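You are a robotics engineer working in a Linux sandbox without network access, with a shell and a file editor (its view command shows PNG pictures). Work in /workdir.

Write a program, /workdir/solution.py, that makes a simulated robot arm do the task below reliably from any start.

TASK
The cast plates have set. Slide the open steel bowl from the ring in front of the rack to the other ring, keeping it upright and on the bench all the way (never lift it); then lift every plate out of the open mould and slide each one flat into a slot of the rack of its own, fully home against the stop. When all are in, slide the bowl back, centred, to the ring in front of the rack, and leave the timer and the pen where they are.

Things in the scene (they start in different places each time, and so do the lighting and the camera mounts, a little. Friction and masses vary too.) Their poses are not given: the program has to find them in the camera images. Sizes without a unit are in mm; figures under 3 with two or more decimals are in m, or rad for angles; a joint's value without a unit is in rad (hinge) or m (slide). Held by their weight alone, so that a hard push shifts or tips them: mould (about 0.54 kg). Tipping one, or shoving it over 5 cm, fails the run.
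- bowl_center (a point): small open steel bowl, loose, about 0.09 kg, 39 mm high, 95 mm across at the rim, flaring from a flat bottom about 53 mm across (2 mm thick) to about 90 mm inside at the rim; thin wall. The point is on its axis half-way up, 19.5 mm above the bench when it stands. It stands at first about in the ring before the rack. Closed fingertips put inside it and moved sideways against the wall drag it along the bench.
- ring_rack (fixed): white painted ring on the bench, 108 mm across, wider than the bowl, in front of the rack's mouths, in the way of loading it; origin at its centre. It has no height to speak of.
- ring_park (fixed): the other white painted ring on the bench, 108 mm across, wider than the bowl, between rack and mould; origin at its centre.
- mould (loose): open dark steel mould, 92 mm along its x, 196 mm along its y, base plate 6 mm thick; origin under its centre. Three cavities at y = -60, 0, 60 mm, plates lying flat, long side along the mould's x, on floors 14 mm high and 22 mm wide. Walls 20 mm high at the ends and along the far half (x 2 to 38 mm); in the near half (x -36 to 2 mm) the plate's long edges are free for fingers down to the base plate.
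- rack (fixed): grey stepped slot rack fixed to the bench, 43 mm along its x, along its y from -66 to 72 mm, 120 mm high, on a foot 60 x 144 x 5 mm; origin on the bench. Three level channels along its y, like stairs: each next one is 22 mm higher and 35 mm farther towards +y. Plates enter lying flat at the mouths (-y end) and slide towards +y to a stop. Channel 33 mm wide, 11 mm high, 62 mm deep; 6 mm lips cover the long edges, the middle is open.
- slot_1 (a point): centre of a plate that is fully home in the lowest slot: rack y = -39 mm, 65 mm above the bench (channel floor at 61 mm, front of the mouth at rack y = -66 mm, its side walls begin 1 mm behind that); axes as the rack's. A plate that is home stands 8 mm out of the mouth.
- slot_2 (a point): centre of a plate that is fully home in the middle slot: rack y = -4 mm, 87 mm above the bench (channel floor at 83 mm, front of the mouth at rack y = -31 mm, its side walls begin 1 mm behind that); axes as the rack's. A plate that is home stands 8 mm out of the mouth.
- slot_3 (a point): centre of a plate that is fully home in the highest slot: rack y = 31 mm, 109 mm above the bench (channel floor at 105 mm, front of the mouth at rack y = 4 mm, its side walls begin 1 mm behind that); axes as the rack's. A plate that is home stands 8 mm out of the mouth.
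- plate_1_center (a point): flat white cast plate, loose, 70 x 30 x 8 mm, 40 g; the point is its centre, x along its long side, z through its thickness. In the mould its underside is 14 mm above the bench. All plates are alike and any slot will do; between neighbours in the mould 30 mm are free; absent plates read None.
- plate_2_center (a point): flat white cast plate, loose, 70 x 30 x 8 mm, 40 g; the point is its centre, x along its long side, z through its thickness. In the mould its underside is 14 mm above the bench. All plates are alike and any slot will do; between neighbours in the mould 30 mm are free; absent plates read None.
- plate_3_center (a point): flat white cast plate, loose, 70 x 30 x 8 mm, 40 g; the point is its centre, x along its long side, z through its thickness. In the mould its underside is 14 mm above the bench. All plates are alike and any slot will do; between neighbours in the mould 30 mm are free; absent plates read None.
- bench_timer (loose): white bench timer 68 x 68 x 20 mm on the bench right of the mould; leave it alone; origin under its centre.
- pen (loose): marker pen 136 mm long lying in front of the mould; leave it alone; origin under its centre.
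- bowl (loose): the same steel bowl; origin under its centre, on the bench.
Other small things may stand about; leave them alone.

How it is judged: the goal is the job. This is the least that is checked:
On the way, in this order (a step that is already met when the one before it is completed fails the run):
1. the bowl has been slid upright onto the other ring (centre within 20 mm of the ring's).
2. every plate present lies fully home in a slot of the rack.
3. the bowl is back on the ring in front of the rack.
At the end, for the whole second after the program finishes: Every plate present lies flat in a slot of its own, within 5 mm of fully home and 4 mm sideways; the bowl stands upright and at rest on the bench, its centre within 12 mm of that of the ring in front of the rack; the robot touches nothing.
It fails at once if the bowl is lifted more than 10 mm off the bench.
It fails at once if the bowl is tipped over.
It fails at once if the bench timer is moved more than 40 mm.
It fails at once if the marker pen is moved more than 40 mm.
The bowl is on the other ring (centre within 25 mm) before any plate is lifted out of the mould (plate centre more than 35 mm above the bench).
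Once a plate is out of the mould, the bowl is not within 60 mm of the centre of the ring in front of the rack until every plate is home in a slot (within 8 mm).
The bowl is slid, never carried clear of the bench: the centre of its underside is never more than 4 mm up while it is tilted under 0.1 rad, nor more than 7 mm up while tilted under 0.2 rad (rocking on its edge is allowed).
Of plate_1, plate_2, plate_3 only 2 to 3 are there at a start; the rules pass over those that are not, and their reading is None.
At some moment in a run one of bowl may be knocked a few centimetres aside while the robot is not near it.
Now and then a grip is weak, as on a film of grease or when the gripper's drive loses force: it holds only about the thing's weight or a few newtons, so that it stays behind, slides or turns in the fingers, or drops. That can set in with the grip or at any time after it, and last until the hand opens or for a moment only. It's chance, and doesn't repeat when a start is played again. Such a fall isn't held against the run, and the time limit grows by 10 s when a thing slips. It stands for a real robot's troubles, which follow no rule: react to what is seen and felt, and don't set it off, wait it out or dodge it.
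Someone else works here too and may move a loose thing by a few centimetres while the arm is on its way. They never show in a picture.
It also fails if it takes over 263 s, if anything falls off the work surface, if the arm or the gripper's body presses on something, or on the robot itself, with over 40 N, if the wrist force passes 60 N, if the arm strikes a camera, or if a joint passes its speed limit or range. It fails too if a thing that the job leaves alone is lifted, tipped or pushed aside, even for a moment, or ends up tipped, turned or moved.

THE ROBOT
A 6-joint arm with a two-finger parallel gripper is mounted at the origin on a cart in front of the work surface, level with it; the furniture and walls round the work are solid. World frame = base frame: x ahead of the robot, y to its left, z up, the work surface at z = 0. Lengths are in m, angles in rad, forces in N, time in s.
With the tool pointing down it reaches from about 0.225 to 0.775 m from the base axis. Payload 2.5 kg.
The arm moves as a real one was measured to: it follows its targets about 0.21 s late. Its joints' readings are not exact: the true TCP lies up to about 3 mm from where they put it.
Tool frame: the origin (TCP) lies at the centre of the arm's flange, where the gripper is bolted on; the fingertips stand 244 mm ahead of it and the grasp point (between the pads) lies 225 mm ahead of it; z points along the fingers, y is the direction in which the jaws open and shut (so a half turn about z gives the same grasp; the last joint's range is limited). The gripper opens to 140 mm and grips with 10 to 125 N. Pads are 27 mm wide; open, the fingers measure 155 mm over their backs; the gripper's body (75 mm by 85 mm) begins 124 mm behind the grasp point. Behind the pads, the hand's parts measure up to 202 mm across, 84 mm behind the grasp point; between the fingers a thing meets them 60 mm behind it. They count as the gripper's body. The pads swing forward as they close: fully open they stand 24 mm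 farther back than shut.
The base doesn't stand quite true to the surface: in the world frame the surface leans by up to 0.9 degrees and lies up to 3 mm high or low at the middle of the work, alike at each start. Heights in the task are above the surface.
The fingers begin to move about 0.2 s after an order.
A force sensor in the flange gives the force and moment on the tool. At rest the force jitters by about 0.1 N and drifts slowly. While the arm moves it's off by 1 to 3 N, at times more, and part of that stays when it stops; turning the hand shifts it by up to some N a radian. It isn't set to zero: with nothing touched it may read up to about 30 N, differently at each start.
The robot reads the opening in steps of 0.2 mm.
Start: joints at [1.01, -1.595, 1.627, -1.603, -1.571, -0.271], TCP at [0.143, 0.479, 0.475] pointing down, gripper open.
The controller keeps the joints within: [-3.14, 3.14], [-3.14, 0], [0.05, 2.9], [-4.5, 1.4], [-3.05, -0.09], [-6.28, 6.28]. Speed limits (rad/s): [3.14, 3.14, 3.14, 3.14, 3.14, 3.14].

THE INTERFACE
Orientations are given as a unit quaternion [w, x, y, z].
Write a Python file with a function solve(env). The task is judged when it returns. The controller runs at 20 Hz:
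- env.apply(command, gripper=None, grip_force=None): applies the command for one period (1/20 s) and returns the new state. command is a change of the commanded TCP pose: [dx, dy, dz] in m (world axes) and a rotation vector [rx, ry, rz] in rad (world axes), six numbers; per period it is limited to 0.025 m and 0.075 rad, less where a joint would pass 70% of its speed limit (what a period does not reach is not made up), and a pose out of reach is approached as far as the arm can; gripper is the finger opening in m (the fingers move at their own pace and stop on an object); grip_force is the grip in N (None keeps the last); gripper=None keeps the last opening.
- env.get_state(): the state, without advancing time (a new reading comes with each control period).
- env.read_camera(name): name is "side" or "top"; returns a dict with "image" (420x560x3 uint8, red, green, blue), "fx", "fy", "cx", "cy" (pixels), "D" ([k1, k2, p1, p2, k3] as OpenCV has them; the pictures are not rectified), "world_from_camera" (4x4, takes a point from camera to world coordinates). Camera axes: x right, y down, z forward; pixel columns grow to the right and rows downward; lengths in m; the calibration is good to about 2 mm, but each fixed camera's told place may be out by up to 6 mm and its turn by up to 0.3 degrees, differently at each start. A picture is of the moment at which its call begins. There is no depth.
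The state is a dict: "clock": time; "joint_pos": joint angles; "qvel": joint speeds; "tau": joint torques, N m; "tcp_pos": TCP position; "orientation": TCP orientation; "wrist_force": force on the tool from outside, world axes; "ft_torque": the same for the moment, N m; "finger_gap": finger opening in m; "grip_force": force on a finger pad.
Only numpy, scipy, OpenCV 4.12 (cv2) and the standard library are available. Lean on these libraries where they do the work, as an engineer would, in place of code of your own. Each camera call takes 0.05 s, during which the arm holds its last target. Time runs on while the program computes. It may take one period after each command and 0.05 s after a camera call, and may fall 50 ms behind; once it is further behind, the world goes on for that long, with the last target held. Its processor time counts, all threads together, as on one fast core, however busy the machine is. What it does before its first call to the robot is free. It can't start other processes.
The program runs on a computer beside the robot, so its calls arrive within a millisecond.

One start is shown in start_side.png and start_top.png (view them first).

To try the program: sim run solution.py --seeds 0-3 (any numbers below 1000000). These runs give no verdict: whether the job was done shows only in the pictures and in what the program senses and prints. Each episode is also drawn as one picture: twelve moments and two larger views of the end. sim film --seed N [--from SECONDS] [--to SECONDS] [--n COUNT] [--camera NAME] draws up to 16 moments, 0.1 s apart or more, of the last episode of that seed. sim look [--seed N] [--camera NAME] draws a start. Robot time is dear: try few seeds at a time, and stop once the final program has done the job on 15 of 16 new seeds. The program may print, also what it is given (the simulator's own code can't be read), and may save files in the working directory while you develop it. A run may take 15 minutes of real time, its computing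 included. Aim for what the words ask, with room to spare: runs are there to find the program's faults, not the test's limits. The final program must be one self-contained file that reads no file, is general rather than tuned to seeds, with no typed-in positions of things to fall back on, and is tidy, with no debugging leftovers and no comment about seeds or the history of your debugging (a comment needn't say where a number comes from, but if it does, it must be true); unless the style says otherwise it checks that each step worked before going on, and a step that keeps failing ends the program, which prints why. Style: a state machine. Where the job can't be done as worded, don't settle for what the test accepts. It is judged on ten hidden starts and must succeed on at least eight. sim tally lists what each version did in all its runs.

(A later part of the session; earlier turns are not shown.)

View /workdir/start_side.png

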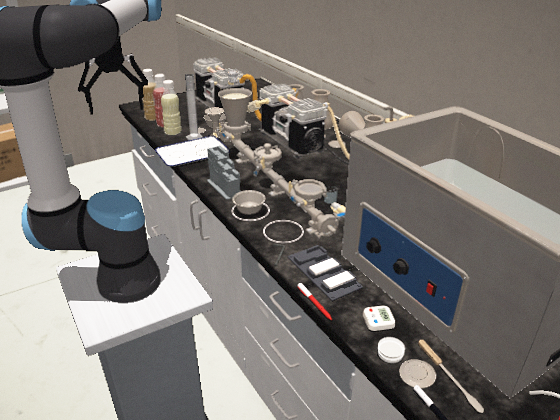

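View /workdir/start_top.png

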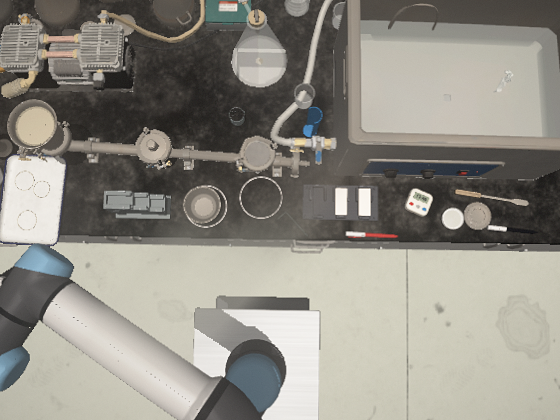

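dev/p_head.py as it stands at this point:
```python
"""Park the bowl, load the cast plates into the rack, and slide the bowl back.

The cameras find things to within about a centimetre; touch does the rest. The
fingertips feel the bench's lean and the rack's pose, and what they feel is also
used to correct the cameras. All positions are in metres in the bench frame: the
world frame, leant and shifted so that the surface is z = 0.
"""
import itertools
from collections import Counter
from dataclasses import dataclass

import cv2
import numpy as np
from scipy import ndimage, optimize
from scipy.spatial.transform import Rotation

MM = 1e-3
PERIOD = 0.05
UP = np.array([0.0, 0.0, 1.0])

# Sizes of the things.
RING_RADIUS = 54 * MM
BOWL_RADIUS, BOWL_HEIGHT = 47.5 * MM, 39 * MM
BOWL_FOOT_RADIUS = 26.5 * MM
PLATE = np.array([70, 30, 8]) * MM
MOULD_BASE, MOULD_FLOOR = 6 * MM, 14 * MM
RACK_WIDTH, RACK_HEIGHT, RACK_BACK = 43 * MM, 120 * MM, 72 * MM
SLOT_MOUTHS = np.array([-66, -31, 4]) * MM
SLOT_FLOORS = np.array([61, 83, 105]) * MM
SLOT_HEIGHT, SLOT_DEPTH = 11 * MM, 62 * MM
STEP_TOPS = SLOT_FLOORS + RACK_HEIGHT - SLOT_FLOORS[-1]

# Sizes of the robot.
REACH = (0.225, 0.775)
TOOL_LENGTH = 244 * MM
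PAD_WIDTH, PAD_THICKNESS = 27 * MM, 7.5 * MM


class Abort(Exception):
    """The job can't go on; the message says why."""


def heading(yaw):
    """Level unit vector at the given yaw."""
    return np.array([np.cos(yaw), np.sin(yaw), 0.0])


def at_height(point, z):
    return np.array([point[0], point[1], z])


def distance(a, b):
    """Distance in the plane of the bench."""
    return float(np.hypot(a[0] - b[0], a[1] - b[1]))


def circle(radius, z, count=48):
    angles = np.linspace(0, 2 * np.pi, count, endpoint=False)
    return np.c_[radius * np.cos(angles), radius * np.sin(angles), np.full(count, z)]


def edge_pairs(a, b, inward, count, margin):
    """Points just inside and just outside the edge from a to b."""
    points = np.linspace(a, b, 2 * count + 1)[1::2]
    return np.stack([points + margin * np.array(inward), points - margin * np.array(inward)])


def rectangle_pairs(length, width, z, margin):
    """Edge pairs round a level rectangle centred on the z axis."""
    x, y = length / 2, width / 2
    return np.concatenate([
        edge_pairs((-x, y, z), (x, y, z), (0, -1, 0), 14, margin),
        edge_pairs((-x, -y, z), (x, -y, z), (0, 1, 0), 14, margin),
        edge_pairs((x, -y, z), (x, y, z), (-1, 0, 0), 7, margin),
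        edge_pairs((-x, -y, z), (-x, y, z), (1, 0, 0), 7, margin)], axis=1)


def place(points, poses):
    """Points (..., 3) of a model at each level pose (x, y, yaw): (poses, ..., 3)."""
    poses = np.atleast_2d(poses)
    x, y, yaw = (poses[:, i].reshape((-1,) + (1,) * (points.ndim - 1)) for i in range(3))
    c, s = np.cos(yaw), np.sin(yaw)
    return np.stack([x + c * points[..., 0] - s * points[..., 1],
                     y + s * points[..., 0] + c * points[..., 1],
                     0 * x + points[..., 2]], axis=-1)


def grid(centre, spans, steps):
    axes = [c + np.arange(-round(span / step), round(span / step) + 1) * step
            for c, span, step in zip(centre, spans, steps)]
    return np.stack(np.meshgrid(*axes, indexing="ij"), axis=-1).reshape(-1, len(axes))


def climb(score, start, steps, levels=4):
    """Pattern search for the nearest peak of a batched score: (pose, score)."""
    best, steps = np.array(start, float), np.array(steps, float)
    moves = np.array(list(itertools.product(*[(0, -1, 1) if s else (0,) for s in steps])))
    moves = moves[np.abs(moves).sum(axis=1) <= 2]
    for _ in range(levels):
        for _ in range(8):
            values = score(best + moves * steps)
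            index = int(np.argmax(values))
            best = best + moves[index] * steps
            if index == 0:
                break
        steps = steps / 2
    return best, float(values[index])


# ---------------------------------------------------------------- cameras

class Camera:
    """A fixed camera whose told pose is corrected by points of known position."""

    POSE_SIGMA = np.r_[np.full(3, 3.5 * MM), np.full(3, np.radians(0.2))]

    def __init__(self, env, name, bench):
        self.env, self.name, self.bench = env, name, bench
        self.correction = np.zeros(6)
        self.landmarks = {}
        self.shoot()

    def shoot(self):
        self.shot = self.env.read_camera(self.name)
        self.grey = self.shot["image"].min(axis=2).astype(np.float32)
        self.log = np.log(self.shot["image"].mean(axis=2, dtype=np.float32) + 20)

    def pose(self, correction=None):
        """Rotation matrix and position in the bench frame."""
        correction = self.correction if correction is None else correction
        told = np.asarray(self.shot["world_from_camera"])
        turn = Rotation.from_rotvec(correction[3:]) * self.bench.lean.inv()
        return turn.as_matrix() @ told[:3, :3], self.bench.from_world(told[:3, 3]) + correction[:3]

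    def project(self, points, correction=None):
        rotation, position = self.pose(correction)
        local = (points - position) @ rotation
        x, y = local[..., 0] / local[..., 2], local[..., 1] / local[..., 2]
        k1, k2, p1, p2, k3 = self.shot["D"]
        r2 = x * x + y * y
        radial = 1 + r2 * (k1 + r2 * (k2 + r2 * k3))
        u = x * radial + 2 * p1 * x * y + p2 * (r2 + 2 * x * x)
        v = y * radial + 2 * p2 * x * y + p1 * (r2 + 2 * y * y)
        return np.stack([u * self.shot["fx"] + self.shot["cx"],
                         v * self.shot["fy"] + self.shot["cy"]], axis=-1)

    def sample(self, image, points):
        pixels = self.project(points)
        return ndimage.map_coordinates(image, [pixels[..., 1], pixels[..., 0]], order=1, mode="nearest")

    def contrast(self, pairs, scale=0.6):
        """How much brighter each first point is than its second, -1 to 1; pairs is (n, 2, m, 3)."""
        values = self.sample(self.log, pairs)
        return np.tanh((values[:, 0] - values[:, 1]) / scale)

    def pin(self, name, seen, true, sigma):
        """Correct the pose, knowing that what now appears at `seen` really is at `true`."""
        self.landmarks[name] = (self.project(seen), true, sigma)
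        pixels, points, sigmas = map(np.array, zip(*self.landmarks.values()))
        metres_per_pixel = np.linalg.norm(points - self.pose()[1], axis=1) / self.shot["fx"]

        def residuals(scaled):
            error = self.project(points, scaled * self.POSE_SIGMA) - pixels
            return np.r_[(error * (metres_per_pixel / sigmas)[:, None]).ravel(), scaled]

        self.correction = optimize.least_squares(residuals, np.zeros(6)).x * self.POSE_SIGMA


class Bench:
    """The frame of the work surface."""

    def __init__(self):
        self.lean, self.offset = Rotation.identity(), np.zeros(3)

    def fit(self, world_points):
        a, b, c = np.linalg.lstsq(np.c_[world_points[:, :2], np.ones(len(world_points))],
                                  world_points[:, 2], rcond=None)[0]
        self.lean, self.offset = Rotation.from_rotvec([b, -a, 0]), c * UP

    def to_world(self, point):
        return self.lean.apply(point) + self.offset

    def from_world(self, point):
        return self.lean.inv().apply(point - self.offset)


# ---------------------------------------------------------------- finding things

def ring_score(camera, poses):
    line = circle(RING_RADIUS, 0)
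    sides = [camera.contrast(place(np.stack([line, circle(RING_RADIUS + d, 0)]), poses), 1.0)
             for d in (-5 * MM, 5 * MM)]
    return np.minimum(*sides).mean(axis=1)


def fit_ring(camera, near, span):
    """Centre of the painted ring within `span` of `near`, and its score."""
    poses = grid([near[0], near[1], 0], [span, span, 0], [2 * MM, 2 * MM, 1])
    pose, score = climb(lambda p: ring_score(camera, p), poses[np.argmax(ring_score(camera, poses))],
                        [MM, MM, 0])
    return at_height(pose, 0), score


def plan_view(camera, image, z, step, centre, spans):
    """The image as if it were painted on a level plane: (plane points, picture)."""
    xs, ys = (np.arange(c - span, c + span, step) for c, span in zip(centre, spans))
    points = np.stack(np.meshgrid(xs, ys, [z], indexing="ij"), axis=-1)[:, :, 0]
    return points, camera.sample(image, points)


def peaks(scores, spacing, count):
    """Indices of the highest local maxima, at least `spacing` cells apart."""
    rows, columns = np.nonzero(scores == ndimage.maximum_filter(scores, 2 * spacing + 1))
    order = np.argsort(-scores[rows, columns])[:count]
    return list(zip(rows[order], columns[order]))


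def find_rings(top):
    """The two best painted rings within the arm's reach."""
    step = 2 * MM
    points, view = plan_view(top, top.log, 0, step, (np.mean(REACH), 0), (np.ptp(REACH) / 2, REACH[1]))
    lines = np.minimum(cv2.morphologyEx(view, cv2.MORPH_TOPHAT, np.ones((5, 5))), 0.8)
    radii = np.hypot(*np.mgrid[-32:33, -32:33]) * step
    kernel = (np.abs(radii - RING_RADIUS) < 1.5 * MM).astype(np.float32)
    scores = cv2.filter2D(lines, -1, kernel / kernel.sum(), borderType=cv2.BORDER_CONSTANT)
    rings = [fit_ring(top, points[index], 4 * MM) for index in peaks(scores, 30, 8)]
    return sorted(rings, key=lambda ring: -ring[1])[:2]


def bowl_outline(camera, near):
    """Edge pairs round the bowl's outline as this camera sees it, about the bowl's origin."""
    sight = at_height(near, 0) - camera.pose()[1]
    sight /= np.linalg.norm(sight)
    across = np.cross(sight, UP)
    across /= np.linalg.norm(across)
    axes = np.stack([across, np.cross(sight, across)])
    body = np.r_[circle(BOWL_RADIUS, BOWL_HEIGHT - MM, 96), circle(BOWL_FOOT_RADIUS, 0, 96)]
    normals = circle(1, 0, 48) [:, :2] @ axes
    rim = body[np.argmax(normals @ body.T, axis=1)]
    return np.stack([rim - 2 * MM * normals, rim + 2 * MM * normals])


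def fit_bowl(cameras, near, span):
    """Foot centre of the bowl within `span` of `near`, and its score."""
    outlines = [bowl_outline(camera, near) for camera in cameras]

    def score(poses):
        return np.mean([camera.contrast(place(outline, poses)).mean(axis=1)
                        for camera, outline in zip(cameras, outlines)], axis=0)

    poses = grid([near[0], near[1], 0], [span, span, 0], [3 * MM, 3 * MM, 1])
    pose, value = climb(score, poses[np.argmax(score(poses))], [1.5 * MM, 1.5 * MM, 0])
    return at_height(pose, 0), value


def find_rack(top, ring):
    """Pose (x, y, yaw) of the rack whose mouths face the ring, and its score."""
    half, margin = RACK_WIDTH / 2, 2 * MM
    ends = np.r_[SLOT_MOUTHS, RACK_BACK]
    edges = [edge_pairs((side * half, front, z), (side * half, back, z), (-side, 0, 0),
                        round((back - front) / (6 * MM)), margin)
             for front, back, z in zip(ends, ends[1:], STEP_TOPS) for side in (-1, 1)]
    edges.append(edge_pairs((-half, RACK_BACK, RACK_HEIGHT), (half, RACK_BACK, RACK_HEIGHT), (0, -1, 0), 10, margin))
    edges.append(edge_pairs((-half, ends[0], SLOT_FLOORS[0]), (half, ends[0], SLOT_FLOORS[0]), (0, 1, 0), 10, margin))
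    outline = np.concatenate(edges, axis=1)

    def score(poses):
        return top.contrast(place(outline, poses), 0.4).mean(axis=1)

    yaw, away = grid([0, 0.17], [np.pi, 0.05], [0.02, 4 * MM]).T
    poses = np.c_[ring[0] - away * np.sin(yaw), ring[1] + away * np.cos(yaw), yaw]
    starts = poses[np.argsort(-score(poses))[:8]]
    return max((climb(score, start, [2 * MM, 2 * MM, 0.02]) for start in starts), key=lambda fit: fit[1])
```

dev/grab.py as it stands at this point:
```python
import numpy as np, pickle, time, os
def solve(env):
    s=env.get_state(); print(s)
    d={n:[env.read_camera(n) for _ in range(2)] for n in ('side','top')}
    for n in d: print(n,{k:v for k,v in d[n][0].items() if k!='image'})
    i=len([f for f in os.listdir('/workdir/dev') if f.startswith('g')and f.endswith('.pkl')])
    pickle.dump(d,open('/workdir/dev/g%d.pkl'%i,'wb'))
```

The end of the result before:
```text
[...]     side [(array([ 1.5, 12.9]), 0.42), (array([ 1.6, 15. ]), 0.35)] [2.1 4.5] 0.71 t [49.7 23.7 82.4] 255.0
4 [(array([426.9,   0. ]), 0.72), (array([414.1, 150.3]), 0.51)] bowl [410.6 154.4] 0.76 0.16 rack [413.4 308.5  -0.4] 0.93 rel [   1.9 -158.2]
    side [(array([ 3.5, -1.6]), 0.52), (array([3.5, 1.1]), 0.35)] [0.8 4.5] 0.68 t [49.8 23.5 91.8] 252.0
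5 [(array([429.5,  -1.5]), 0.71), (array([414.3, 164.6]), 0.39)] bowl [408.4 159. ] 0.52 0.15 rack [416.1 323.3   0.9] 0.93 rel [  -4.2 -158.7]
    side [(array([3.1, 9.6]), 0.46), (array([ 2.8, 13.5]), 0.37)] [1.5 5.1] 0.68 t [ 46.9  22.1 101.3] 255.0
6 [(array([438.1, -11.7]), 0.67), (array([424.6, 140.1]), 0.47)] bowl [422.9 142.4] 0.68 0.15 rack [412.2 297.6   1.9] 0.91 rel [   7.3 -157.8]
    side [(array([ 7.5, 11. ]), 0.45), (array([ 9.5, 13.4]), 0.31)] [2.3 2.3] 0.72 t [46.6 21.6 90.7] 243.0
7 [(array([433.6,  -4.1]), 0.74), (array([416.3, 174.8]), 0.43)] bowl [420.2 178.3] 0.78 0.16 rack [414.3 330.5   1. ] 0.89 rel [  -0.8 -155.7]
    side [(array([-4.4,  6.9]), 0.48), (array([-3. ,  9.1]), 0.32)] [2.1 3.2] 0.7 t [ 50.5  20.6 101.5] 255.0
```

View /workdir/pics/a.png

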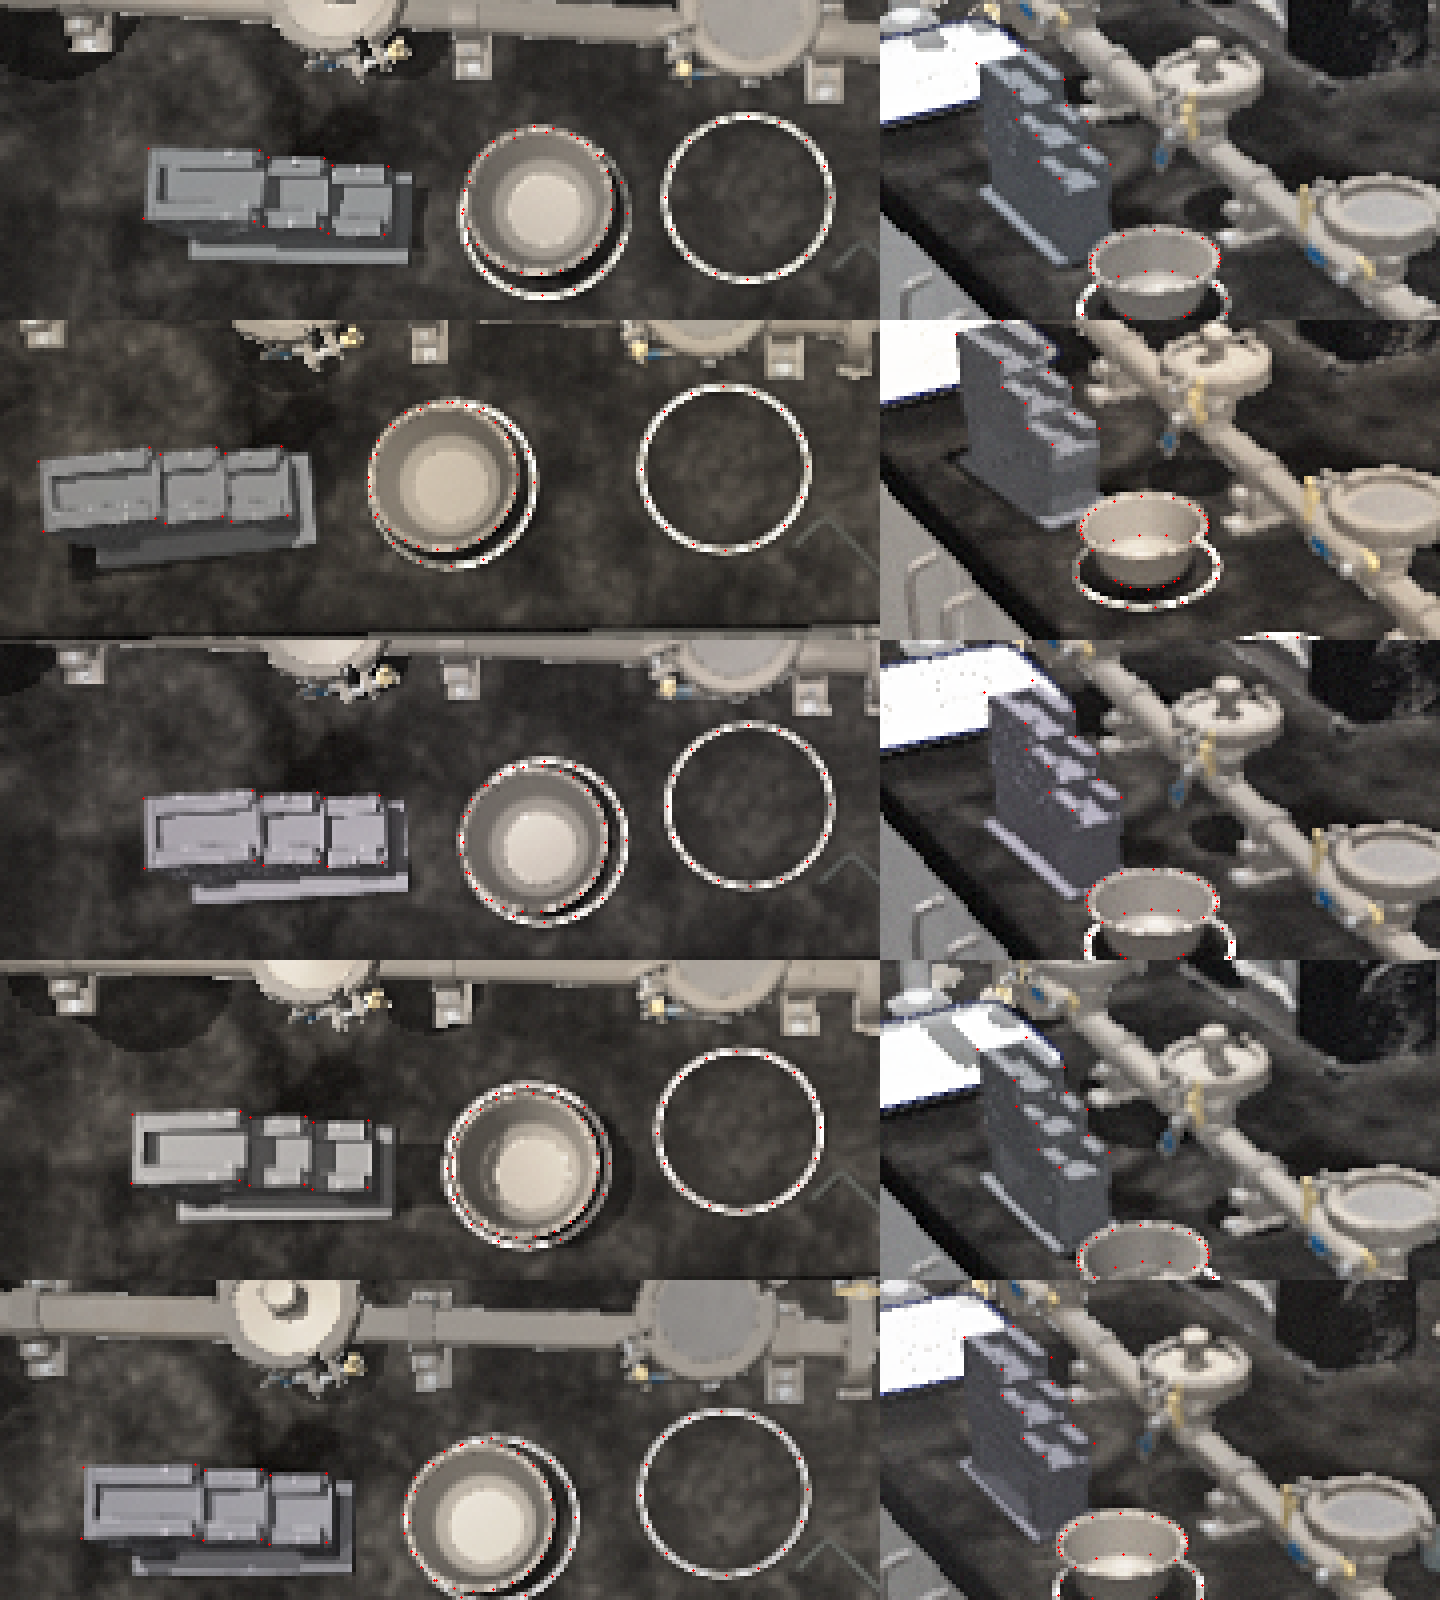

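```bash
cd /workdir; python3 - <<'E'
s=open('dev/p_head.py').read()
s=s.replace('''    normals = circle(1, 0, 48) [:, :2] @ axes
    rim = body[np.argmax(normals @ body.T, axis=1)]
    return np.stack([rim - 2 * MM * normals, rim + 2 * MM * normals])
''','''    normals = circle(1, 0)[:, :2] @ axes
    edge = body[np.argmax(normals @ body.T, axis=1)]
    outline = np.stack([edge - 2 * MM * normals, edge + 2 * MM * normals])
    if -sight[2] < np.cos(np.radians(25)):
        return outline
    floor = np.stack([circle(BOWL_FOOT_RADIUS + d, 2 * MM) for d in (-4 * MM, 2 * MM)])
    return np.concatenate([outline, floor], axis=1)
''')
s+='''
@dataclass
class Plate:
    """A plate as seen: centre of its upper face, and its turn about z, y and x."""
    top: np.ndarray
    yaw: float
    pitch: float = 0.0
    roll: float = 0.0


PLATE_FACE = rectangle_pairs(PLATE[0], PLATE[1], 0, 2 * MM)


def face_points(poses, face=PLATE_FACE):
    """A face's edge pairs at each pose (x, y, z, yaw, pitch, roll)."""
    turns = Rotation.from_euler("ZYX", poses[:, 3:]).as_matrix()
    return np.einsum("nij,pmj->npmi", turns, face) + poses[:, None, None, :3]


def face_score(cameras, poses, face=PLATE_FACE):
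    """How well a white face stands out at each pose."""
    points = face_points(poses, face)
    values = [camera.sample(camera.white, points) for camera in cameras]
    return np.mean([(v[:, 0] - v[:, 1]).mean(axis=1) for v in values], axis=0)


def fit_level_plate(camera, plate, span):
    """The plate's pose as one camera sees it, if it lies level at the same height; and the score."""
    def score(poses):
        return face_score([camera], poses)

    poses = grid([*plate.top, plate.yaw, 0, 0], [span, span, 0, 0, 0, 0], [2 * MM, 2 * MM, 1, 1, 1, 1])
    pose, value = climb(score, poses[np.argmax(score(poses))], [2 * MM, 2 * MM, 0, 0.06, 0, 0], 5)
    return Plate(pose[:3], pose[3]), value


def plate_candidates(top, centre, spans):
    """White oblongs of a plate's size in the top picture, placed at the height of the mould."""
    step, z = 2 * MM, MOULD_FLOOR + PLATE[2]
    points, view = plan_view(top, top.white, z, step, centre, spans)
    x, y = np.mgrid[-24:25, -24:25] * step
    yaws = np.arange(-45, 135, 12) * np.pi / 180
    maps = []
    for yaw in yaws:
        outside = np.maximum(np.abs(x * np.cos(yaw) + y * np.sin(yaw)) - PLATE[0] / 2,
                             np.abs(y * np.cos(yaw) - x * np.sin(yaw)) - PLATE[1] / 2)
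        core, band = outside < -2 * MM, (outside > 2 * MM) & (outside < 7 * MM)
        maps.append(cv2.filter2D(view, -1, core / core.sum() - band / band.sum()))
    best, which = np.max(maps, axis=0), np.argmax(maps, axis=0)
    return [fit_level_plate(top, Plate(points[i], yaws[which[i]]), 0) for i in peaks(best, 10, 8)]

'''
s=s.replace('''        self.grey = self.shot["image"].min(axis=2).astype(np.float32)
''','''        self.white = self.shot["image"].min(axis=2).astype(np.float32) / 255
''')
open('dev/p_head.py','w').write(s)
E
cat > dev/t2.py <<'E'
import sys,time; sys.path.insert(0,'dev')
from p_head import *
import p_head,v
np.set_printoptions(precision=2,suppress=True,linewidth=170)
class Env:
    def __init__(s,d): s.d=d
    def read_camera(s,n): return s.d[n][0]
for i in range(8):
    e=Env(v.load(i));b=Bench();top,side=Camera(e,'top',b),Camera(e,'side',b)
    r=find_rings(top)[0][0]; sc=[]
    for R in (53,54,55,56):
        p_head.RING_RADIUS=R*MM; sc.append(fit_ring(top,r,.002)[1])
    p_head.RING_RADIUS=.054
    t=time.time();c=plate_candidates(top,r,(.2,.5));print(i,np.array(sc),time.time()-t)
    for p,s in c:
        if s<.25: continue
        w=top.sample(top.white,face_points(np.array([[*p.top,p.yaw,0,0]])))[0];d=w[0]-w[1]
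        q,s2=fit_level_plate(side,p,.025)
        print('   ',p.top*1e3,round(p.yaw*57.3,1),round(s,2),np.array([x.mean() for x in np.split(d,[14,28,35])]),top.sample(top.white,p.top[None]),'side',(q.top-p.top)*1e3,round((q.yaw-p.yaw)*57.3,1),round(s2,2))
E
python3 dev/t2.py
```

```text
0 [0.72 0.8  0.73 0.36] 0.10537528991699219
    [ 431.88 -240.25   22.  ] 0.4 0.47 [0.47 0.43 0.41 0.61] [0.92] side [-10.38  -4.     0.  ] 0.2 0.39
    [ 432.5  -299.75   22.  ] 1.1 0.49 [0.53 0.47 0.52 0.44] [0.91] side [-10.88  -4.88   0.  ] -0.9 0.45
    [ 430.88 -180.62   22.  ] -0.2 0.46 [0.44 0.51 0.38 0.46] [0.92] side [-9.62 -3.13  0.  ] 0.0 0.36
1 [0.73 0.8  0.72 0.32] 0.10730695724487305
    [ 414.75 -276.87   22.  ] -1.1 0.52 [0.58 0.46 0.54 0.49] [0.96] side [  3.25 -17.25   0.  ] -1.1 0.4
    [ 416.   -217.12   22.  ] -0.0 0.51 [0.53 0.46 0.51 0.58] [0.96] side [  4.12 -16.5    0.  ] -2.1 0.33
    [ 409.25 -392.87   22.  ] 65.6 0.26 [ 0.31  0.18 -0.    0.57] [0.85] side [ -1.75 -25.13   0.  ] -3.0 0.17
2 [0.69 0.78 0.71 0.37] 0.10199475288391113
    [ 427.38 -142.87   22.  ] 2.1 0.55 [0.53 0.58 0.49 0.6 ] [0.97] side [-0.62 -0.5   0.  ] 0.0 0.37
    [ 432.38 -262.5    22.  ] 2.6 0.51 [0.57 0.48 0.47 0.53] [0.95] side [-1.88 -1.    0.  ] 0.2 0.45
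3 [0.67 0.78 0.73 0.44] 0.09870362281799316
    [ 430.75 -273.5    22.  ] 2.8 0.53 [0.53 0.51 0.48 0.6 ] [0.97] side [-1.5   4.88  0.  ] 0.0 0.43
    [ 427.88 -214.12   22.  ] 3.0 0.53 [0.47 0.59 0.47 0.59] [0.97] side [-0.25  7.13  0.  ] 0.2 0.36
    [ 425.13 -154.12   22.  ] 3.0 0.53 [0.47 0.62 0.46 0.54] [0.97] side [0.5  8.12 0.  ] -0.2 0.32
    [ 420.75 -402.75   22.  ] 93.6 0.26 [ 0.4   0.1  -0.01  0.53] [0.89] side [ 22.75 -12.12   0.  ] -3.0 0.32
    [424.5  366.75  22.  ] 90.7 0.28 [0.4  0.21 0.42 0.05] [0.7] side [ 27.   -16.62   0.  ] -6.9 0.09
4 [0.69 0.72 0.61 0.19] 0.10170912742614746
    [ 432.38 -286.5    22.  ] 5.4 0.48 [0.52 0.44 0.42 0.52] [0.94] side [ 1.5  -9.25  0.  ] 0.6 0.48
    [ 426.63 -227.5    22.  ] 5.8 0.46 [0.45 0.46 0.42 0.52] [0.94] side [ 2.   -7.63  0.  ] -0.2 0.41
    [ 420.88 -168.25   22.  ] 5.6 0.47 [0.45 0.48 0.41 0.52] [0.94] side [ 2.5 -6.5  0. ] -0.4 0.37
    [ 574.75 -161.12   22.  ] 84.9 0.25 [0.19 0.34 0.02 0.42] [0.84] side [-6.13 13.25  0.  ] 0.4 0.02
5 [0.65 0.71 0.59 0.19] 0.10853409767150879
    [ 429.88 -262.87   22.  ] -0.0 0.49 [0.54 0.43 0.44 0.54] [0.94] side [1.25 0.88 0.  ] 0.4 0.47
    [ 429.75 -143.87   22.  ] 0.6 0.51 [0.5  0.52 0.46 0.57] [0.94] side [1.88 4.75 0.  ] 0.0 0.33
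    [ 430.63 -203.5    22.  ] 0.2 0.48 [0.48 0.49 0.43 0.51] [0.94] side [0.75 2.88 0.  ] 0.0 0.37
6 [0.56 0.67 0.61 0.33] 0.10436892509460449
    [ 429.   -268.75   22.  ] -2.8 0.43 [0.47 0.39 0.39 0.47] [0.89] side [3.5  5.12 0.  ] -0.9 0.43
    [ 435.63 -149.12   22.  ] -3.2 0.42 [0.41 0.44 0.39 0.42] [0.9] side [5.5  8.25 0.  ] -0.2 0.34
7 [0.64 0.74 0.67 0.35] 0.10323429107666016
    [ 431.75 -278.5    22.  ] 4.3 0.5 [0.56 0.45 0.45 0.52] [0.93] side [-7.5  0.5  0. ] 0.0 0.49
    [ 422.88 -159.37   22.  ] 4.5 0.5 [0.49 0.51 0.44 0.54] [0.93] side [-6.12  2.37  0.  ] -0.9 0.38
    [ 420.38 -406.25   22.  ] 68.6 0.26 [0.33 0.14 0.03 0.59] [0.82] side [-17.62 -18.5    0.  ] -4.7 0.24
```

```bash
cd /workdir; cat > dev/p_arm.py <<'E'

# ---------------------------------------------------------------- the arm

class Bump(Exception):
    """The hand met something on a move that should have been free."""


def tip_setback(gap):
    """How far the fingertips stand behind their shut position; they swing on 100 mm links."""
    def extension(opening):
        return np.sqrt(0.1 ** 2 - ((opening - 14 * MM) / 2) ** 2)
    return extension(0) - extension(gap)


class Arm:
    """Moves and touches with the point between the shut fingertips, in the bench frame."""

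    def __init__(self, env, bench):
        self.env, self.bench = env, bench
        self.state = env.get_state()
        self.tcp_target = np.array(self.state["tcp_pos"])
        self.turn_target = self.turn
        self.loads = [self.turn.inv().apply(self.state["wrist_force"])]

    @property
    def turn(self):
        return Rotation.from_quat(np.roll(self.state["orientation"], -1))

    @property
    def tip(self):
        return self.bench.from_world(self.state["tcp_pos"] + self.turn.apply(TOOL_LENGTH * UP))

    @property
    def goal(self):
        return self.bench.from_world(self.tcp_target + self.turn_target.apply(TOOL_LENGTH * UP))

    @property
    def yaw(self):
        x_axis = self.turn_target.as_matrix()[:, 0]
        return np.arctan2(x_axis[1], x_axis[0])

    @property
    def gap(self):
        return self.state["finger_gap"]

    def tare(self):
        """The sensor's present reading, in tool axes, where its offset stays put."""
        return np.mean(self.loads[-3:], axis=0)

    def force(self, tare):
        return self.turn.apply(self.loads[-1] - tare)

    def step(self, tip, turn=None, **gripper):
        turn = self.turn_target if turn is None else turn
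        tcp = self.bench.to_world(tip) - turn.apply(TOOL_LENGTH * UP)
        command = np.r_[tcp - self.tcp_target, (turn * self.turn_target.inv()).as_rotvec()]
        self.state = self.env.apply(command, **gripper)
        self.tcp_target, self.turn_target = tcp, turn
        self.loads = self.loads[-2:] + [self.turn.inv().apply(self.state["wrist_force"])]

    def wait(self, seconds):
        for _ in range(round(seconds / PERIOD)):
            self.step(self.goal)

    def move(self, tip, yaw=None, speed=0.4, within=0.3 * MM, roll=0.0, watch=None):
        """Go straight to a pose and wait until within a distance of it; `watch` may raise."""
        start, start_turn, tare = self.goal, self.turn_target, self.tare()
        attitude = Rotation.from_euler("ZX", [self.yaw if yaw is None else yaw, np.pi + roll])
        swing = (self.bench.lean * attitude * start_turn.inv()).as_rotvec()
        length, angle = np.linalg.norm(tip - start), np.linalg.norm(swing)
        duration = max(1.5 * length / speed, 1.5 * angle / 1.3, np.sqrt(6 * length / 1.2), 2 * PERIOD)
        count = int(np.ceil(duration / PERIOD))
        for i in range(1, count + 20):
            t = min(i / count, 1)
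            t = t * t * (3 - 2 * t)
            self.step(start + t * (tip - start), Rotation.from_rotvec(t * swing) * start_turn)
            if np.linalg.norm(self.force(tare)) > BUMP_FORCE:
                self.recoil(self.force(tare) / np.linalg.norm(self.force(tare)), 3 * MM)
                raise Bump
            if watch:
                watch()
            if i >= count and np.linalg.norm(self.tip - tip) < within:
                return

    def recoil(self, direction, clearance):
        """Undo the lag at once: aim a little way off the contact."""
        target = self.goal + direction * (np.dot(self.tip - self.goal, direction) + clearance)
        while np.linalg.norm(target - self.goal) > 1e-6:
            rest = target - self.goal
            self.step(self.goal + rest * min(1, 20 * MM / np.linalg.norm(rest)))
        self.wait(0.15)

    def feel(self, end, speed, threshold=TOUCH_FORCE, tare=None):
        """Creep to `end`; on contact back off and return where it was, else return None."""
        start = self.goal
        tare = self.tare() if tare is None else tare
        length = np.linalg.norm(end - start)
        direction = (end - start) / length
        for i in range(1, int(length / speed / PERIOD) + 7):
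            self.step(start + direction * min(i * speed * PERIOD, length))
            force = self.force(tare)
            if -force @ direction > threshold or np.linalg.norm(force) > threshold + BUMP_FORCE:
                contact = self.tip
                self.recoil(-direction, 1.5 * MM)
                return contact
        return None

    def fingers(self, gap, force=None, wait=True):
        """Order an opening and, unless told not to, wait until the fingers have stopped."""
        self.step(self.goal, gripper=gap, grip_force=force)
        gaps = []
        while wait and len(gaps) < 40 and (len(gaps) < 8 or np.ptp(gaps[-3:]) > 0.25 * MM):
            self.step(self.goal)
            gaps.append(self.gap)

E
cat > dev/p_job.py <<'E'

# ---------------------------------------------------------------- the job

class Job:
    """The state machine: each state is a method that returns the next state."""

    def __init__(self, env):
        self.bench = Bench()
        self.arm = Arm(env, self.bench)
        self.top, self.side = (Camera(env, name, self.bench) for name in ("top", "side"))
        self.lookout, self.lookout_yaw = self.arm.tip, self.arm.yaw
        self.failures = Counter()
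        self.park_ring = self.rack_ring = self.bowl = self.rack = None
        self.rack_rise = None
        self.bowl_trace = None
        self.plate = None
        self.plate_count = 0
        self.loaded = 0
        self.overlap = 0.0

    def run(self):
        state = self.survey
        while state:
            try:
                state = state()
            except Bump:
                state = self.retry(f"unexpected contact in {state.__name__}", self.look)

    def retry(self, trouble, state, limit=3):
        self.failures[trouble] += 1
        print(f"{self.arm.state['clock']:.1f} s: {trouble}")
        if self.failures[trouble] > limit:
            raise Abort(f"{trouble} ({self.failures[trouble]} times)")
        return state

    # ---- helpers

    def rack_point(self, x, y, z):
        return place(np.array([[x, y, z + (self.rack_rise or 0)]]), self.rack)[0, 0]

    def in_rack_frame(self, point):
        return place((point - at_height(self.rack, 0))[None], [0, 0, -self.rack[2]])[0, 0]

    def rise(self, z):
        if self.arm.goal[2] < z:
            self.arm.move(at_height(self.arm.goal, z), within=12 * MM)

    def travel(self, point, yaw, within=0.3 * MM):
        """Go up, across above everything on the bench, and down to a point."""
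        self.rise(TRAVEL_HEIGHT)
        self.arm.move(at_height(point, max(point[2], TRAVEL_HEIGHT)), yaw, within=8 * MM)
        self.arm.move(point, yaw, within=within)

    def clear_view(self):
        self.rise(TRAVEL_HEIGHT)
        self.arm.move(self.lookout, self.lookout_yaw, within=30 * MM)
        self.top.shoot()
        self.side.shoot()

    def touch(self, end, speed, what):
        contact = self.arm.feel(end, speed)
        if contact is None:
            raise Abort(f"{what} is not where the cameras put it")
        return contact

    def locate_bowl(self):
        middle = (self.park_ring + self.rack_ring) / 2
        fits = [fit_bowl([self.top], near, 75 * MM) for near in (self.park_ring, middle, self.rack_ring)]
        self.bowl, score = max(fits, key=lambda fit: fit[1])
        if score < 0.3:
            raise Abort("the bowl can't be seen")

    def seated_plates(self):
        candidates = plate_candidates(self.top, self.park_ring, (0.15, 0.45))
        return [plate for plate, _ in candidates if weakest_edge(self.top, plate) > 0.2]

    def register(self):
        """Measure the rings again, and bring the side camera into line with the top one."""
        self.park_ring, self.rack_ring = (fit_ring(self.top, ring, 20 * MM)[0]
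                                          for ring in (self.park_ring, self.rack_ring))
        self.side.landmarks.clear()
        for name, ring in (("park ring", self.park_ring), ("rack ring", self.rack_ring)):
            self.side.pin(name, fit_ring(self.side, ring, 36 * MM)[0], ring, 0.7 * MM)
        for plate in self.seated_plates():
            seen, score = fit_level_plate(self.side, plate, 12 * MM)
            if score > 0.2:
                self.side.pin(tuple(plate.top), seen.top, plate.top, 0.7 * MM)

    def drag_bowl(self, ring):
        """Slide the bowl to a ring with shut fingertips; returns where they left it, or None."""
        arm = self.arm
        arm.fingers(0, wait=False)
        bowl = self.bowl
        yaw = (np.arctan2(*(ring - bowl)[1::-1]) + 3 * np.pi / 4) % np.pi - np.pi / 4
        self.travel(at_height(bowl, BOWL_HEIGHT + 35 * MM), yaw, within=2 * MM)
        self.side.shoot()
        seen, score = fit_bowl([self.side], bowl, 60 * MM)
        if score < 0.3 or distance(seen, bowl) > 9 * MM:
            return None
        arm.move(at_height(bowl, DRAG_HEIGHT), speed=0.08)
        along = (ring - bowl) / distance(ring, bowl)
        arm.move(at_height(bowl + along * DRAG_LEAD, DRAG_HEIGHT), speed=0.05, within=4 * MM)
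        arm.move(at_height(ring + along * DRAG_LEAD, DRAG_HEIGHT), speed=0.07)
        left_at = at_height(arm.tip - along * DRAG_LEAD, 0)
        arm.move(at_height(ring, DRAG_HEIGHT + 4 * MM), within=4 * MM)
        arm.move(at_height(ring, BOWL_HEIGHT + 35 * MM), within=4 * MM)
        return left_at

    # ---- states

    def survey(self):
        """Find the rings, and tell them apart by which one the bowl stands in."""
        rings = find_rings(self.top)
        if len(rings) < 2 or rings[1][1] < 0.2:
            raise Abort("the two rings can't be seen")
        self.park_ring, self.rack_ring = sorted(
            (ring for ring, _ in rings), key=lambda ring: fit_bowl([self.top], ring, 45 * MM)[1])
        return self.feel_bench

    def feel_bench(self):
        """Touch three spots in the empty ring to learn the bench's height and lean."""
        arm = self.arm
        arm.fingers(0, wait=False)
        spots = self.park_ring + np.array([[35, 15, 0], [0, -45, 0], [-35, 15, 0]]) * MM
        start = 10 * MM
        self.travel(at_height(spots[0], start), 0.0)
        contacts = []
        for spot in spots:
            arm.move(at_height(spot, start), within=0.2 * MM)
            contacts.append(self.touch(at_height(spot, -12 * MM), PRESS_SPEED, "the bench"))
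            start = contacts[-1][2] + 3 * MM
            arm.move(at_height(spot, start), within=1 * MM)
        self.bench.fit(np.array(contacts))
        self.register()
        self.locate_bowl()
        return self.park_bowl

    def park_bowl(self):
        """Slide the bowl to the other ring; the first long slide also calibrates the top camera."""
        long_way = distance(self.bowl, self.park_ring) > 70 * MM
        left_at = self.drag_bowl(self.park_ring)
        if left_at is None:
            return self.retry("the bowl was moved", self.look)
        if long_way and "bowl" not in self.top.landmarks:
            self.side.shoot()
            self.bowl_trace = left_at, fit_bowl([self.side], left_at, 30 * MM)[0]
        return self.look

    def look(self):
        """Stand clear, look at everything, and choose what to do next."""
        self.clear_view()
        self.locate_bowl()
        if self.bowl_trace:
            (left_at, seen_then), self.bowl_trace = self.bowl_trace, None
            seen_now = fit_bowl([self.side], seen_then, 60 * MM)[0]
            if distance(seen_now, seen_then) < 5 * MM and distance(self.bowl, left_at) < 20 * MM:
                self.top.pin("bowl", self.bowl, left_at, 1 * MM)
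                self.register()
                self.locate_bowl()
        if self.plate_count and self.loaded == self.plate_count:
            return self.return_bowl
        if distance(self.bowl, self.park_ring) > PARK_TOLERANCE:
            return self.retry("the bowl is off its ring", self.park_bowl, limit=4)
        if self.rack_rise is None:
            return self.feel_rack
        plates = self.seated_plates()
        self.plate_count = max(self.plate_count, self.loaded + len(plates))
        if not plates:
            return self.retry("a plate can't be seen", self.look)
        self.plate = plates[0]
        return self.grasp

    def feel_rack(self):
        """Touch the rack's flanks, front and lowest floor with the hand turned as for loading."""
        arm = self.arm
        self.rack, score = find_rack(self.top, self.rack_ring)
        if score < 0.5:
            raise Abort("the rack can't be seen")
        seen = self.rack_point(0, 0, SLOT_FLOORS[1])
        yaw, play = self.rack[2] + np.pi / 2, 10 * MM
        arm.fingers(RACK_WIDTH + 2 * play, wait=False)

        stations = np.array([[SLOT_MOUTHS[2] + 35 * MM, SLOT_FLOORS[2]], [SLOT_MOUTHS[0] + 16 * MM, SLOT_FLOORS[0]]])
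        self.travel(self.rack_point(0, stations[0, 0], RACK_HEIGHT + 8 * MM), yaw, within=2 * MM)
        middles, middle = [], 0.0
        for y, z in stations:
            arm.move(self.rack_point(middle, y, z), speed=0.06 if not middles else 0.2)
            contacts = []
            for sign in (1, -1):
                contact = self.touch(self.rack_point(middle + sign * 2 * play, y, z), NUDGE_SPEED, "the rack")
                contacts.append(self.in_rack_frame(contact)[0])
                middle = contacts[0] - play if sign > 0 else np.mean(contacts)
                if sign > 0:
                    arm.move(self.rack_point(middle - play + 3 * MM, y, z))
            middles.append(middle)
            arm.move(self.rack_point(middle, y, z), within=3 * MM)
            print('DBG station', np.array(contacts) * 1e3, arm.gap)
        slope, shift = np.polyfit(stations[:, 0], middles, 1)
        self.rack = np.r_[self.rack_point(shift, 0, 0)[:2], self.rack[2] - slope]

        front = SLOT_MOUTHS[0] - PAD_WIDTH / 2
        below_mouth = SLOT_FLOORS[0] - 8 * MM
        arm.move(self.rack_point(0, front - 8 * MM, below_mouth), self.rack[2] + np.pi / 2, within=2 * MM)
        arm.fingers(0)
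        contact = self.touch(self.rack_point(0, front + 10 * MM, below_mouth), NUDGE_SPEED, "the rack's front")
        print('DBG front', (self.in_rack_frame(contact)[1] - front) * 1e3, 'shift', shift * 1e3, 'yaw', np.degrees(slope))
        self.rack[:2] = self.rack_point(0, self.in_rack_frame(contact)[1] - front, 0)[:2]

        over_floor = SLOT_MOUTHS[0] + 8 * MM
        arm.move(self.rack_point(0, front - 4 * MM, SLOT_FLOORS[0] + 5 * MM), within=1 * MM)
        arm.move(self.rack_point(0, over_floor, SLOT_FLOORS[0] + 4 * MM), speed=0.05)
        contact = self.touch(self.rack_point(0, over_floor, SLOT_FLOORS[0] - 6 * MM), PRESS_SPEED, "the slot's floor")
        self.rack_rise = contact[2] - SLOT_FLOORS[0]
        print('DBG rise', self.rack_rise * 1e3)

        self.top.pin("rack", seen, self.rack_point(0, 0, SLOT_FLOORS[1]), 1.5 * MM)
        self.register()
        return self.look

    def grasp(self):
        """Take the plate by its near end, with the fingertips a known depth below its underside."""
        arm, plate = self.arm, self.plate
        before = fit_level_plate(self.side, plate, 6 * MM)[0]
        spot = plate.top - GRIP_OFFSET * heading(plate.yaw)
        arm.fingers(OPEN_GAP, wait=False)
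        self.travel(spot + 45 * MM * UP, plate.yaw, within=2 * MM)
        self.side.shoot()
        now, score = fit_level_plate(self.side, before, 20 * MM)
        print('DBG hover', (now.top - before.top) * 1e3, score, (before.top - plate.top) * 1e3)
        if score < 0.1 or distance(now.top, before.top) > 4 * MM:
            return self.retry("the plate was moved", self.look)
        setback = tip_setback(OPEN_GAP)
        arm.move(spot + 3 * MM * UP)
        contact = arm.feel(at_height(spot, MOULD_BASE - 4 * MM), PRESS_SPEED)
        print('DBG base', contact[2] + setback - MOULD_BASE)
        if contact is None or abs(contact[2] + setback - MOULD_BASE) > 3 * MM:
            return self.retry("the fingers did not get down beside the plate", self.look)
        self.overlap = 3 * MM
        arm.move(at_height(spot, contact[2] + setback + MOULD_FLOOR - MOULD_BASE - self.overlap))
        tare = arm.tare()
        arm.fingers(0, GRIP_FORCE)
        print('DBG grip', arm.gap, arm.state['grip_force'], arm.force(tare))
        return self.lift

    def lift(self):
        arm = self.arm
        self.snap('closed')
        arm.move(arm.goal + 12 * MM * UP, speed=0.04)
        self.snap('lifted')
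        return self.carry

    def carry(self):
        arm = self.arm
        self.rise(CARRY_HEIGHT)
        sight = self.rack_ring - self.side.pose()[1]
        arm.move(at_height(self.rack_ring, CARRY_HEIGHT), np.arctan2(sight[1], sight[0]), speed=0.3)
        self.snap('high')
        arm.move(at_height(self.rack_ring, 0.06))
        self.snap('low')
        return self.insert

    def insert(self):
        arm, mouth = self.arm, SLOT_MOUTHS[self.loaded]
        z = SLOT_FLOORS[self.loaded] + (SLOT_HEIGHT - PLATE[2]) / 2 - self.overlap
        nose = GRIP_OFFSET + PLATE[0] / 2
        arm.move(self.rack_point(0, mouth - nose - 18 * MM, z), self.rack[2] + np.pi / 2, within=2 * MM)
        for dx, dz in SEARCH:
            arm.move(self.rack_point(dx, mouth - nose - 6 * MM, z + dz))
            tare = arm.tare()
            contact = arm.feel(self.rack_point(dx, mouth - nose + 7 * MM, z + dz), NUDGE_SPEED)
            if contact is None:
                contact = arm.feel(self.rack_point(dx, mouth - PAD_WIDTH / 2 - 1.5 * MM, z + dz), 0.02, 8, tare)
            print('DBG insert', dx, dz, None if contact is None else (self.in_rack_frame(contact)[1] + nose - mouth) * 1e3, arm.force(tare))
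            if contact is None:
                break
        else:
            raise Abort("no")
        self.snap('in')
        arm.fingers(PLATE[1] + 12 * MM)
        return self.push_home

    def push_home(self):
        arm, mouth = self.arm, SLOT_MOUTHS[self.loaded]
        z = SLOT_FLOORS[self.loaded] - 1 * MM
        home = mouth + SLOT_DEPTH - PLATE[0] - PAD_WIDTH / 2
        arm.move(self.rack_point(0, home - 34 * MM, z), within=2 * MM)
        arm.fingers(0)
        tare = arm.tare()
        contact = arm.feel(self.rack_point(0, home - 3 * MM, z), 0.025, 6, tare)
        if contact is None:
            contact = arm.feel(self.rack_point(0, home + 4 * MM, z), NUDGE_SPEED, 6, tare)
        print('DBG home', None if contact is None else (self.in_rack_frame(contact)[1] - home) * 1e3)
        arm.move(self.rack_point(0, home - 8 * MM, z), within=2 * MM)
        self.loaded += 1
        return self.look

    def return_bowl(self):
        if distance(self.bowl, self.rack_ring) < CENTRE_TOLERANCE:
            print('DBG final', (self.bowl - self.rack_ring) * 1e3)
            return None
        if self.drag_bowl(self.rack_ring) is None:
            return self.retry("the bowl was moved", self.look)
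        return self.look


def solve(env):
    try:
        Job(env).run()
        print("done")
    except Abort as reason:
        print(f"stopped: {reason}")
E
python3 - <<'E'
s=open('/workdir/dev/p_head.py').read()
s=s.replace('''

class Abort''','''
# How the job is done.
TRAVEL_HEIGHT = RACK_HEIGHT + 25 * MM
CARRY_HEIGHT = 95 * MM      # a plate that swings down in the fingers still clears the bowl
DRAG_HEIGHT = 12 * MM       # low in the bowl, so that the push can't tip it
DRAG_LEAD = 21 * MM         # how far the fingertips run ahead of the dragged bowl's axis
PARK_TOLERANCE, CENTRE_TOLERANCE = 14 * MM, 5 * MM
GRIP_OFFSET = 18 * MM       # pads behind the plate's centre, where the mould has no walls
OPEN_GAP = 48 * MM
GRIP_FORCE, TOUCH_FORCE, BUMP_FORCE = 40.0, 3.5, 12.0
PRESS_SPEED, NUDGE_SPEED = 4 * MM, 8 * MM   # the arm is much stiffer downwards than sideways
SEARCH = np.array([(0, 0), (0, 1.3), (0, -1.3), (1.3, 0), (-1.3, 0), (0, 2.6)]) * MM


class Abort''',1)
s=s.replace('''def plate_candidates''','''def weakest_edge(camera, plate):
    """The contrast along the least distinct of the plate's four edges."""
    pose = np.r_[plate.top, plate.yaw, plate.pitch, plate.roll]
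    inside, outside = camera.sample(camera.white, face_points(pose[None]))[0]
    return min(edge.mean() for edge in np.split(inside - outside, [14, 28, 35]))


def plate_candidates''')
open('/workdir/dev/p_head.py','w').write(s)
E
cat > dev/wrap.py <<'E'


import pickle, os
np.set_printoptions(precision=2,suppress=True,linewidth=170)
class _Env:
    def __init__(s,e): s.e=e; s.log=[]; s.tag=''; s.shots=[]; s.job=None
    def apply(s,*a,**k):
        st=s.e.apply(*a,**k); s.log.append((s.tag,st)); return st
    def get_state(s): return s.e.get_state()
    def read_camera(s,n):
        d=s.e.read_camera(n); j=s.job
        if j: s.shots.append(dict(tag=s.tag,name=n,shot=d,t=j.arm.state['clock'],tip=j.arm.tip,yaw=j.arm.yaw,corr=(j.top.correction,j.side.correction),bench=(j.bench.lean.as_rotvec(),j.bench.offset),overlap=j.overlap,rack=j.rack,park=j.park_ring,ring=j.rack_ring,loaded=j.loaded))
        return d
def _traced(name):
    f=getattr(Job,name)
    def g(self,*a):
        self.arm.env.tag=name; print(f"[{self.arm.state['clock']:.1f}] {name}"); return f(self,*a)
    g.__name__=name; setattr(Job,name,g)
for _n in 'survey feel_bench park_bowl look feel_rack grasp lift carry insert push_home return_bowl retrieve set_down'.split():
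    if hasattr(Job,_n): _traced(_n)
def _snap(self,tag):
    e=self.arm.env;t=e.tag;e.tag=tag;e.read_camera('side');e.tag=t
Job.snap=_snap
def solve(env):
    e=_Env(env); j=Job(e); e.job=j
    try: j.run(); print('done',j.arm.state['clock'])
    except Abort as r: print('stopped',r)
    finally:
        print('lean',np.degrees(j.bench.lean.as_rotvec()),j.bench.offset*1e3,'top',j.top.correction/j.top.POSE_SIGMA,'side',j.side.correction/j.top.POSE_SIGMA)
        i=len([f for f in os.listdir('/workdir/dev') if f.startswith('run') and f.endswith('.pk')])
        pickle.dump((e.log,e.shots),open(f'/workdir/dev/run{i}.pk','wb')); print('saved',i)
E
cat dev/p_head.py dev/p_arm.py dev/p_job.py dev/wrap.py > dev/d.py; sim run dev/d.py --seeds 0
```

```text
seed 0: ran (158.28 s, 2.18 s of it while the program computed)
  peaks (forces smoothed over 0.04 s; joint_speed as a share of its limit): {'wrist_N': 13.29, 'joint_speed': 0.44}; upsets: ['bowl knocked at 45.2 s']
  printed:
    [0.0] survey
    [0.0] feel_bench
    [11.8] park_bowl
    [21.8] look
    [24.7] feel_rack
    DBG station [  8.99 -11.3 ] 0.06288
    DBG station [  9.72 -10.63] 0.06288
    DBG front 2.4502325181032374 shift -0.8493489561119298 yaw -0.4515514859674748
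    DBG rise -0.007650557689517501
    [43.4] look
    45.7 s: the bowl is off its ring
    [45.7] park_bowl
    [54.3] look
    [57.1] grasp
    DBG hover [-0.62  0.38  0.  ] 0.31208187341690063 [-0.25 -0.25  0.  ]
    DBG base -0.0004973352025321176
    DBG grip 0.0276 40.31030058860779 [0.1  0.06 3.73]
    [69.0] lift
    [69.9] carry
    [74.1] insert
    DBG insert 0.0 0.0 None [ 0.15 -0.21  0.08]
    [79.8] push_home
    DBG home 0.029335187858831047
    [83.8] look
    [86.2] grasp
    DBG hover [-0.12  0.13  0.  ] 0.28136831521987915 [ 0.   -0.12  0.  ]
    DBG base -0.00046780879511134753
    DBG grip 0.0276 39.933870409549854 [0.17 0.04 4.16]
    [97.9] lift
    [98.8] carry
    [102.7] insert
    DBG insert 0.0 0.0 None [-0.36 -0.79  0.53]
    [108.5] push_home
    DBG home 0.07419755312950554
    [112.5] look
    [114.6] grasp
    DBG hover [-0.62 -0.75  0.  ] 0.3338209390640259 [-0.25  0.    0.  ]
    DBG base -0.00046899027015490004
    DBG grip 0.0276 40.79916179180145 [-0.06 -0.09  3.06]
    [126.8] lift
    [127.6] carry
    [132.1] insert
    DBG insert 0.0 0.0 None [ 0.   -0.2   0.17]
    [138.1] push_home
    DBG home 0.12007389461195575
    [142.1] look
    [144.0] return_bowl
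    [154.3] look
    [156.7] return_bowl
    DBG final [-0.5  -3.44  0.  ]
    done 156.6917
    lean [ 0.76 -0.21  0.  ] [0.   0.   0.17] top [-0.5  -0.02  0.44 -0.1   0.53  0.18] side [ 0.59  0.29  0.29 -0.32 -0.63 -0.07]
    saved 0
seed 0 drawn, picture: /workdir/pics/film_10_0.png
1 run
```

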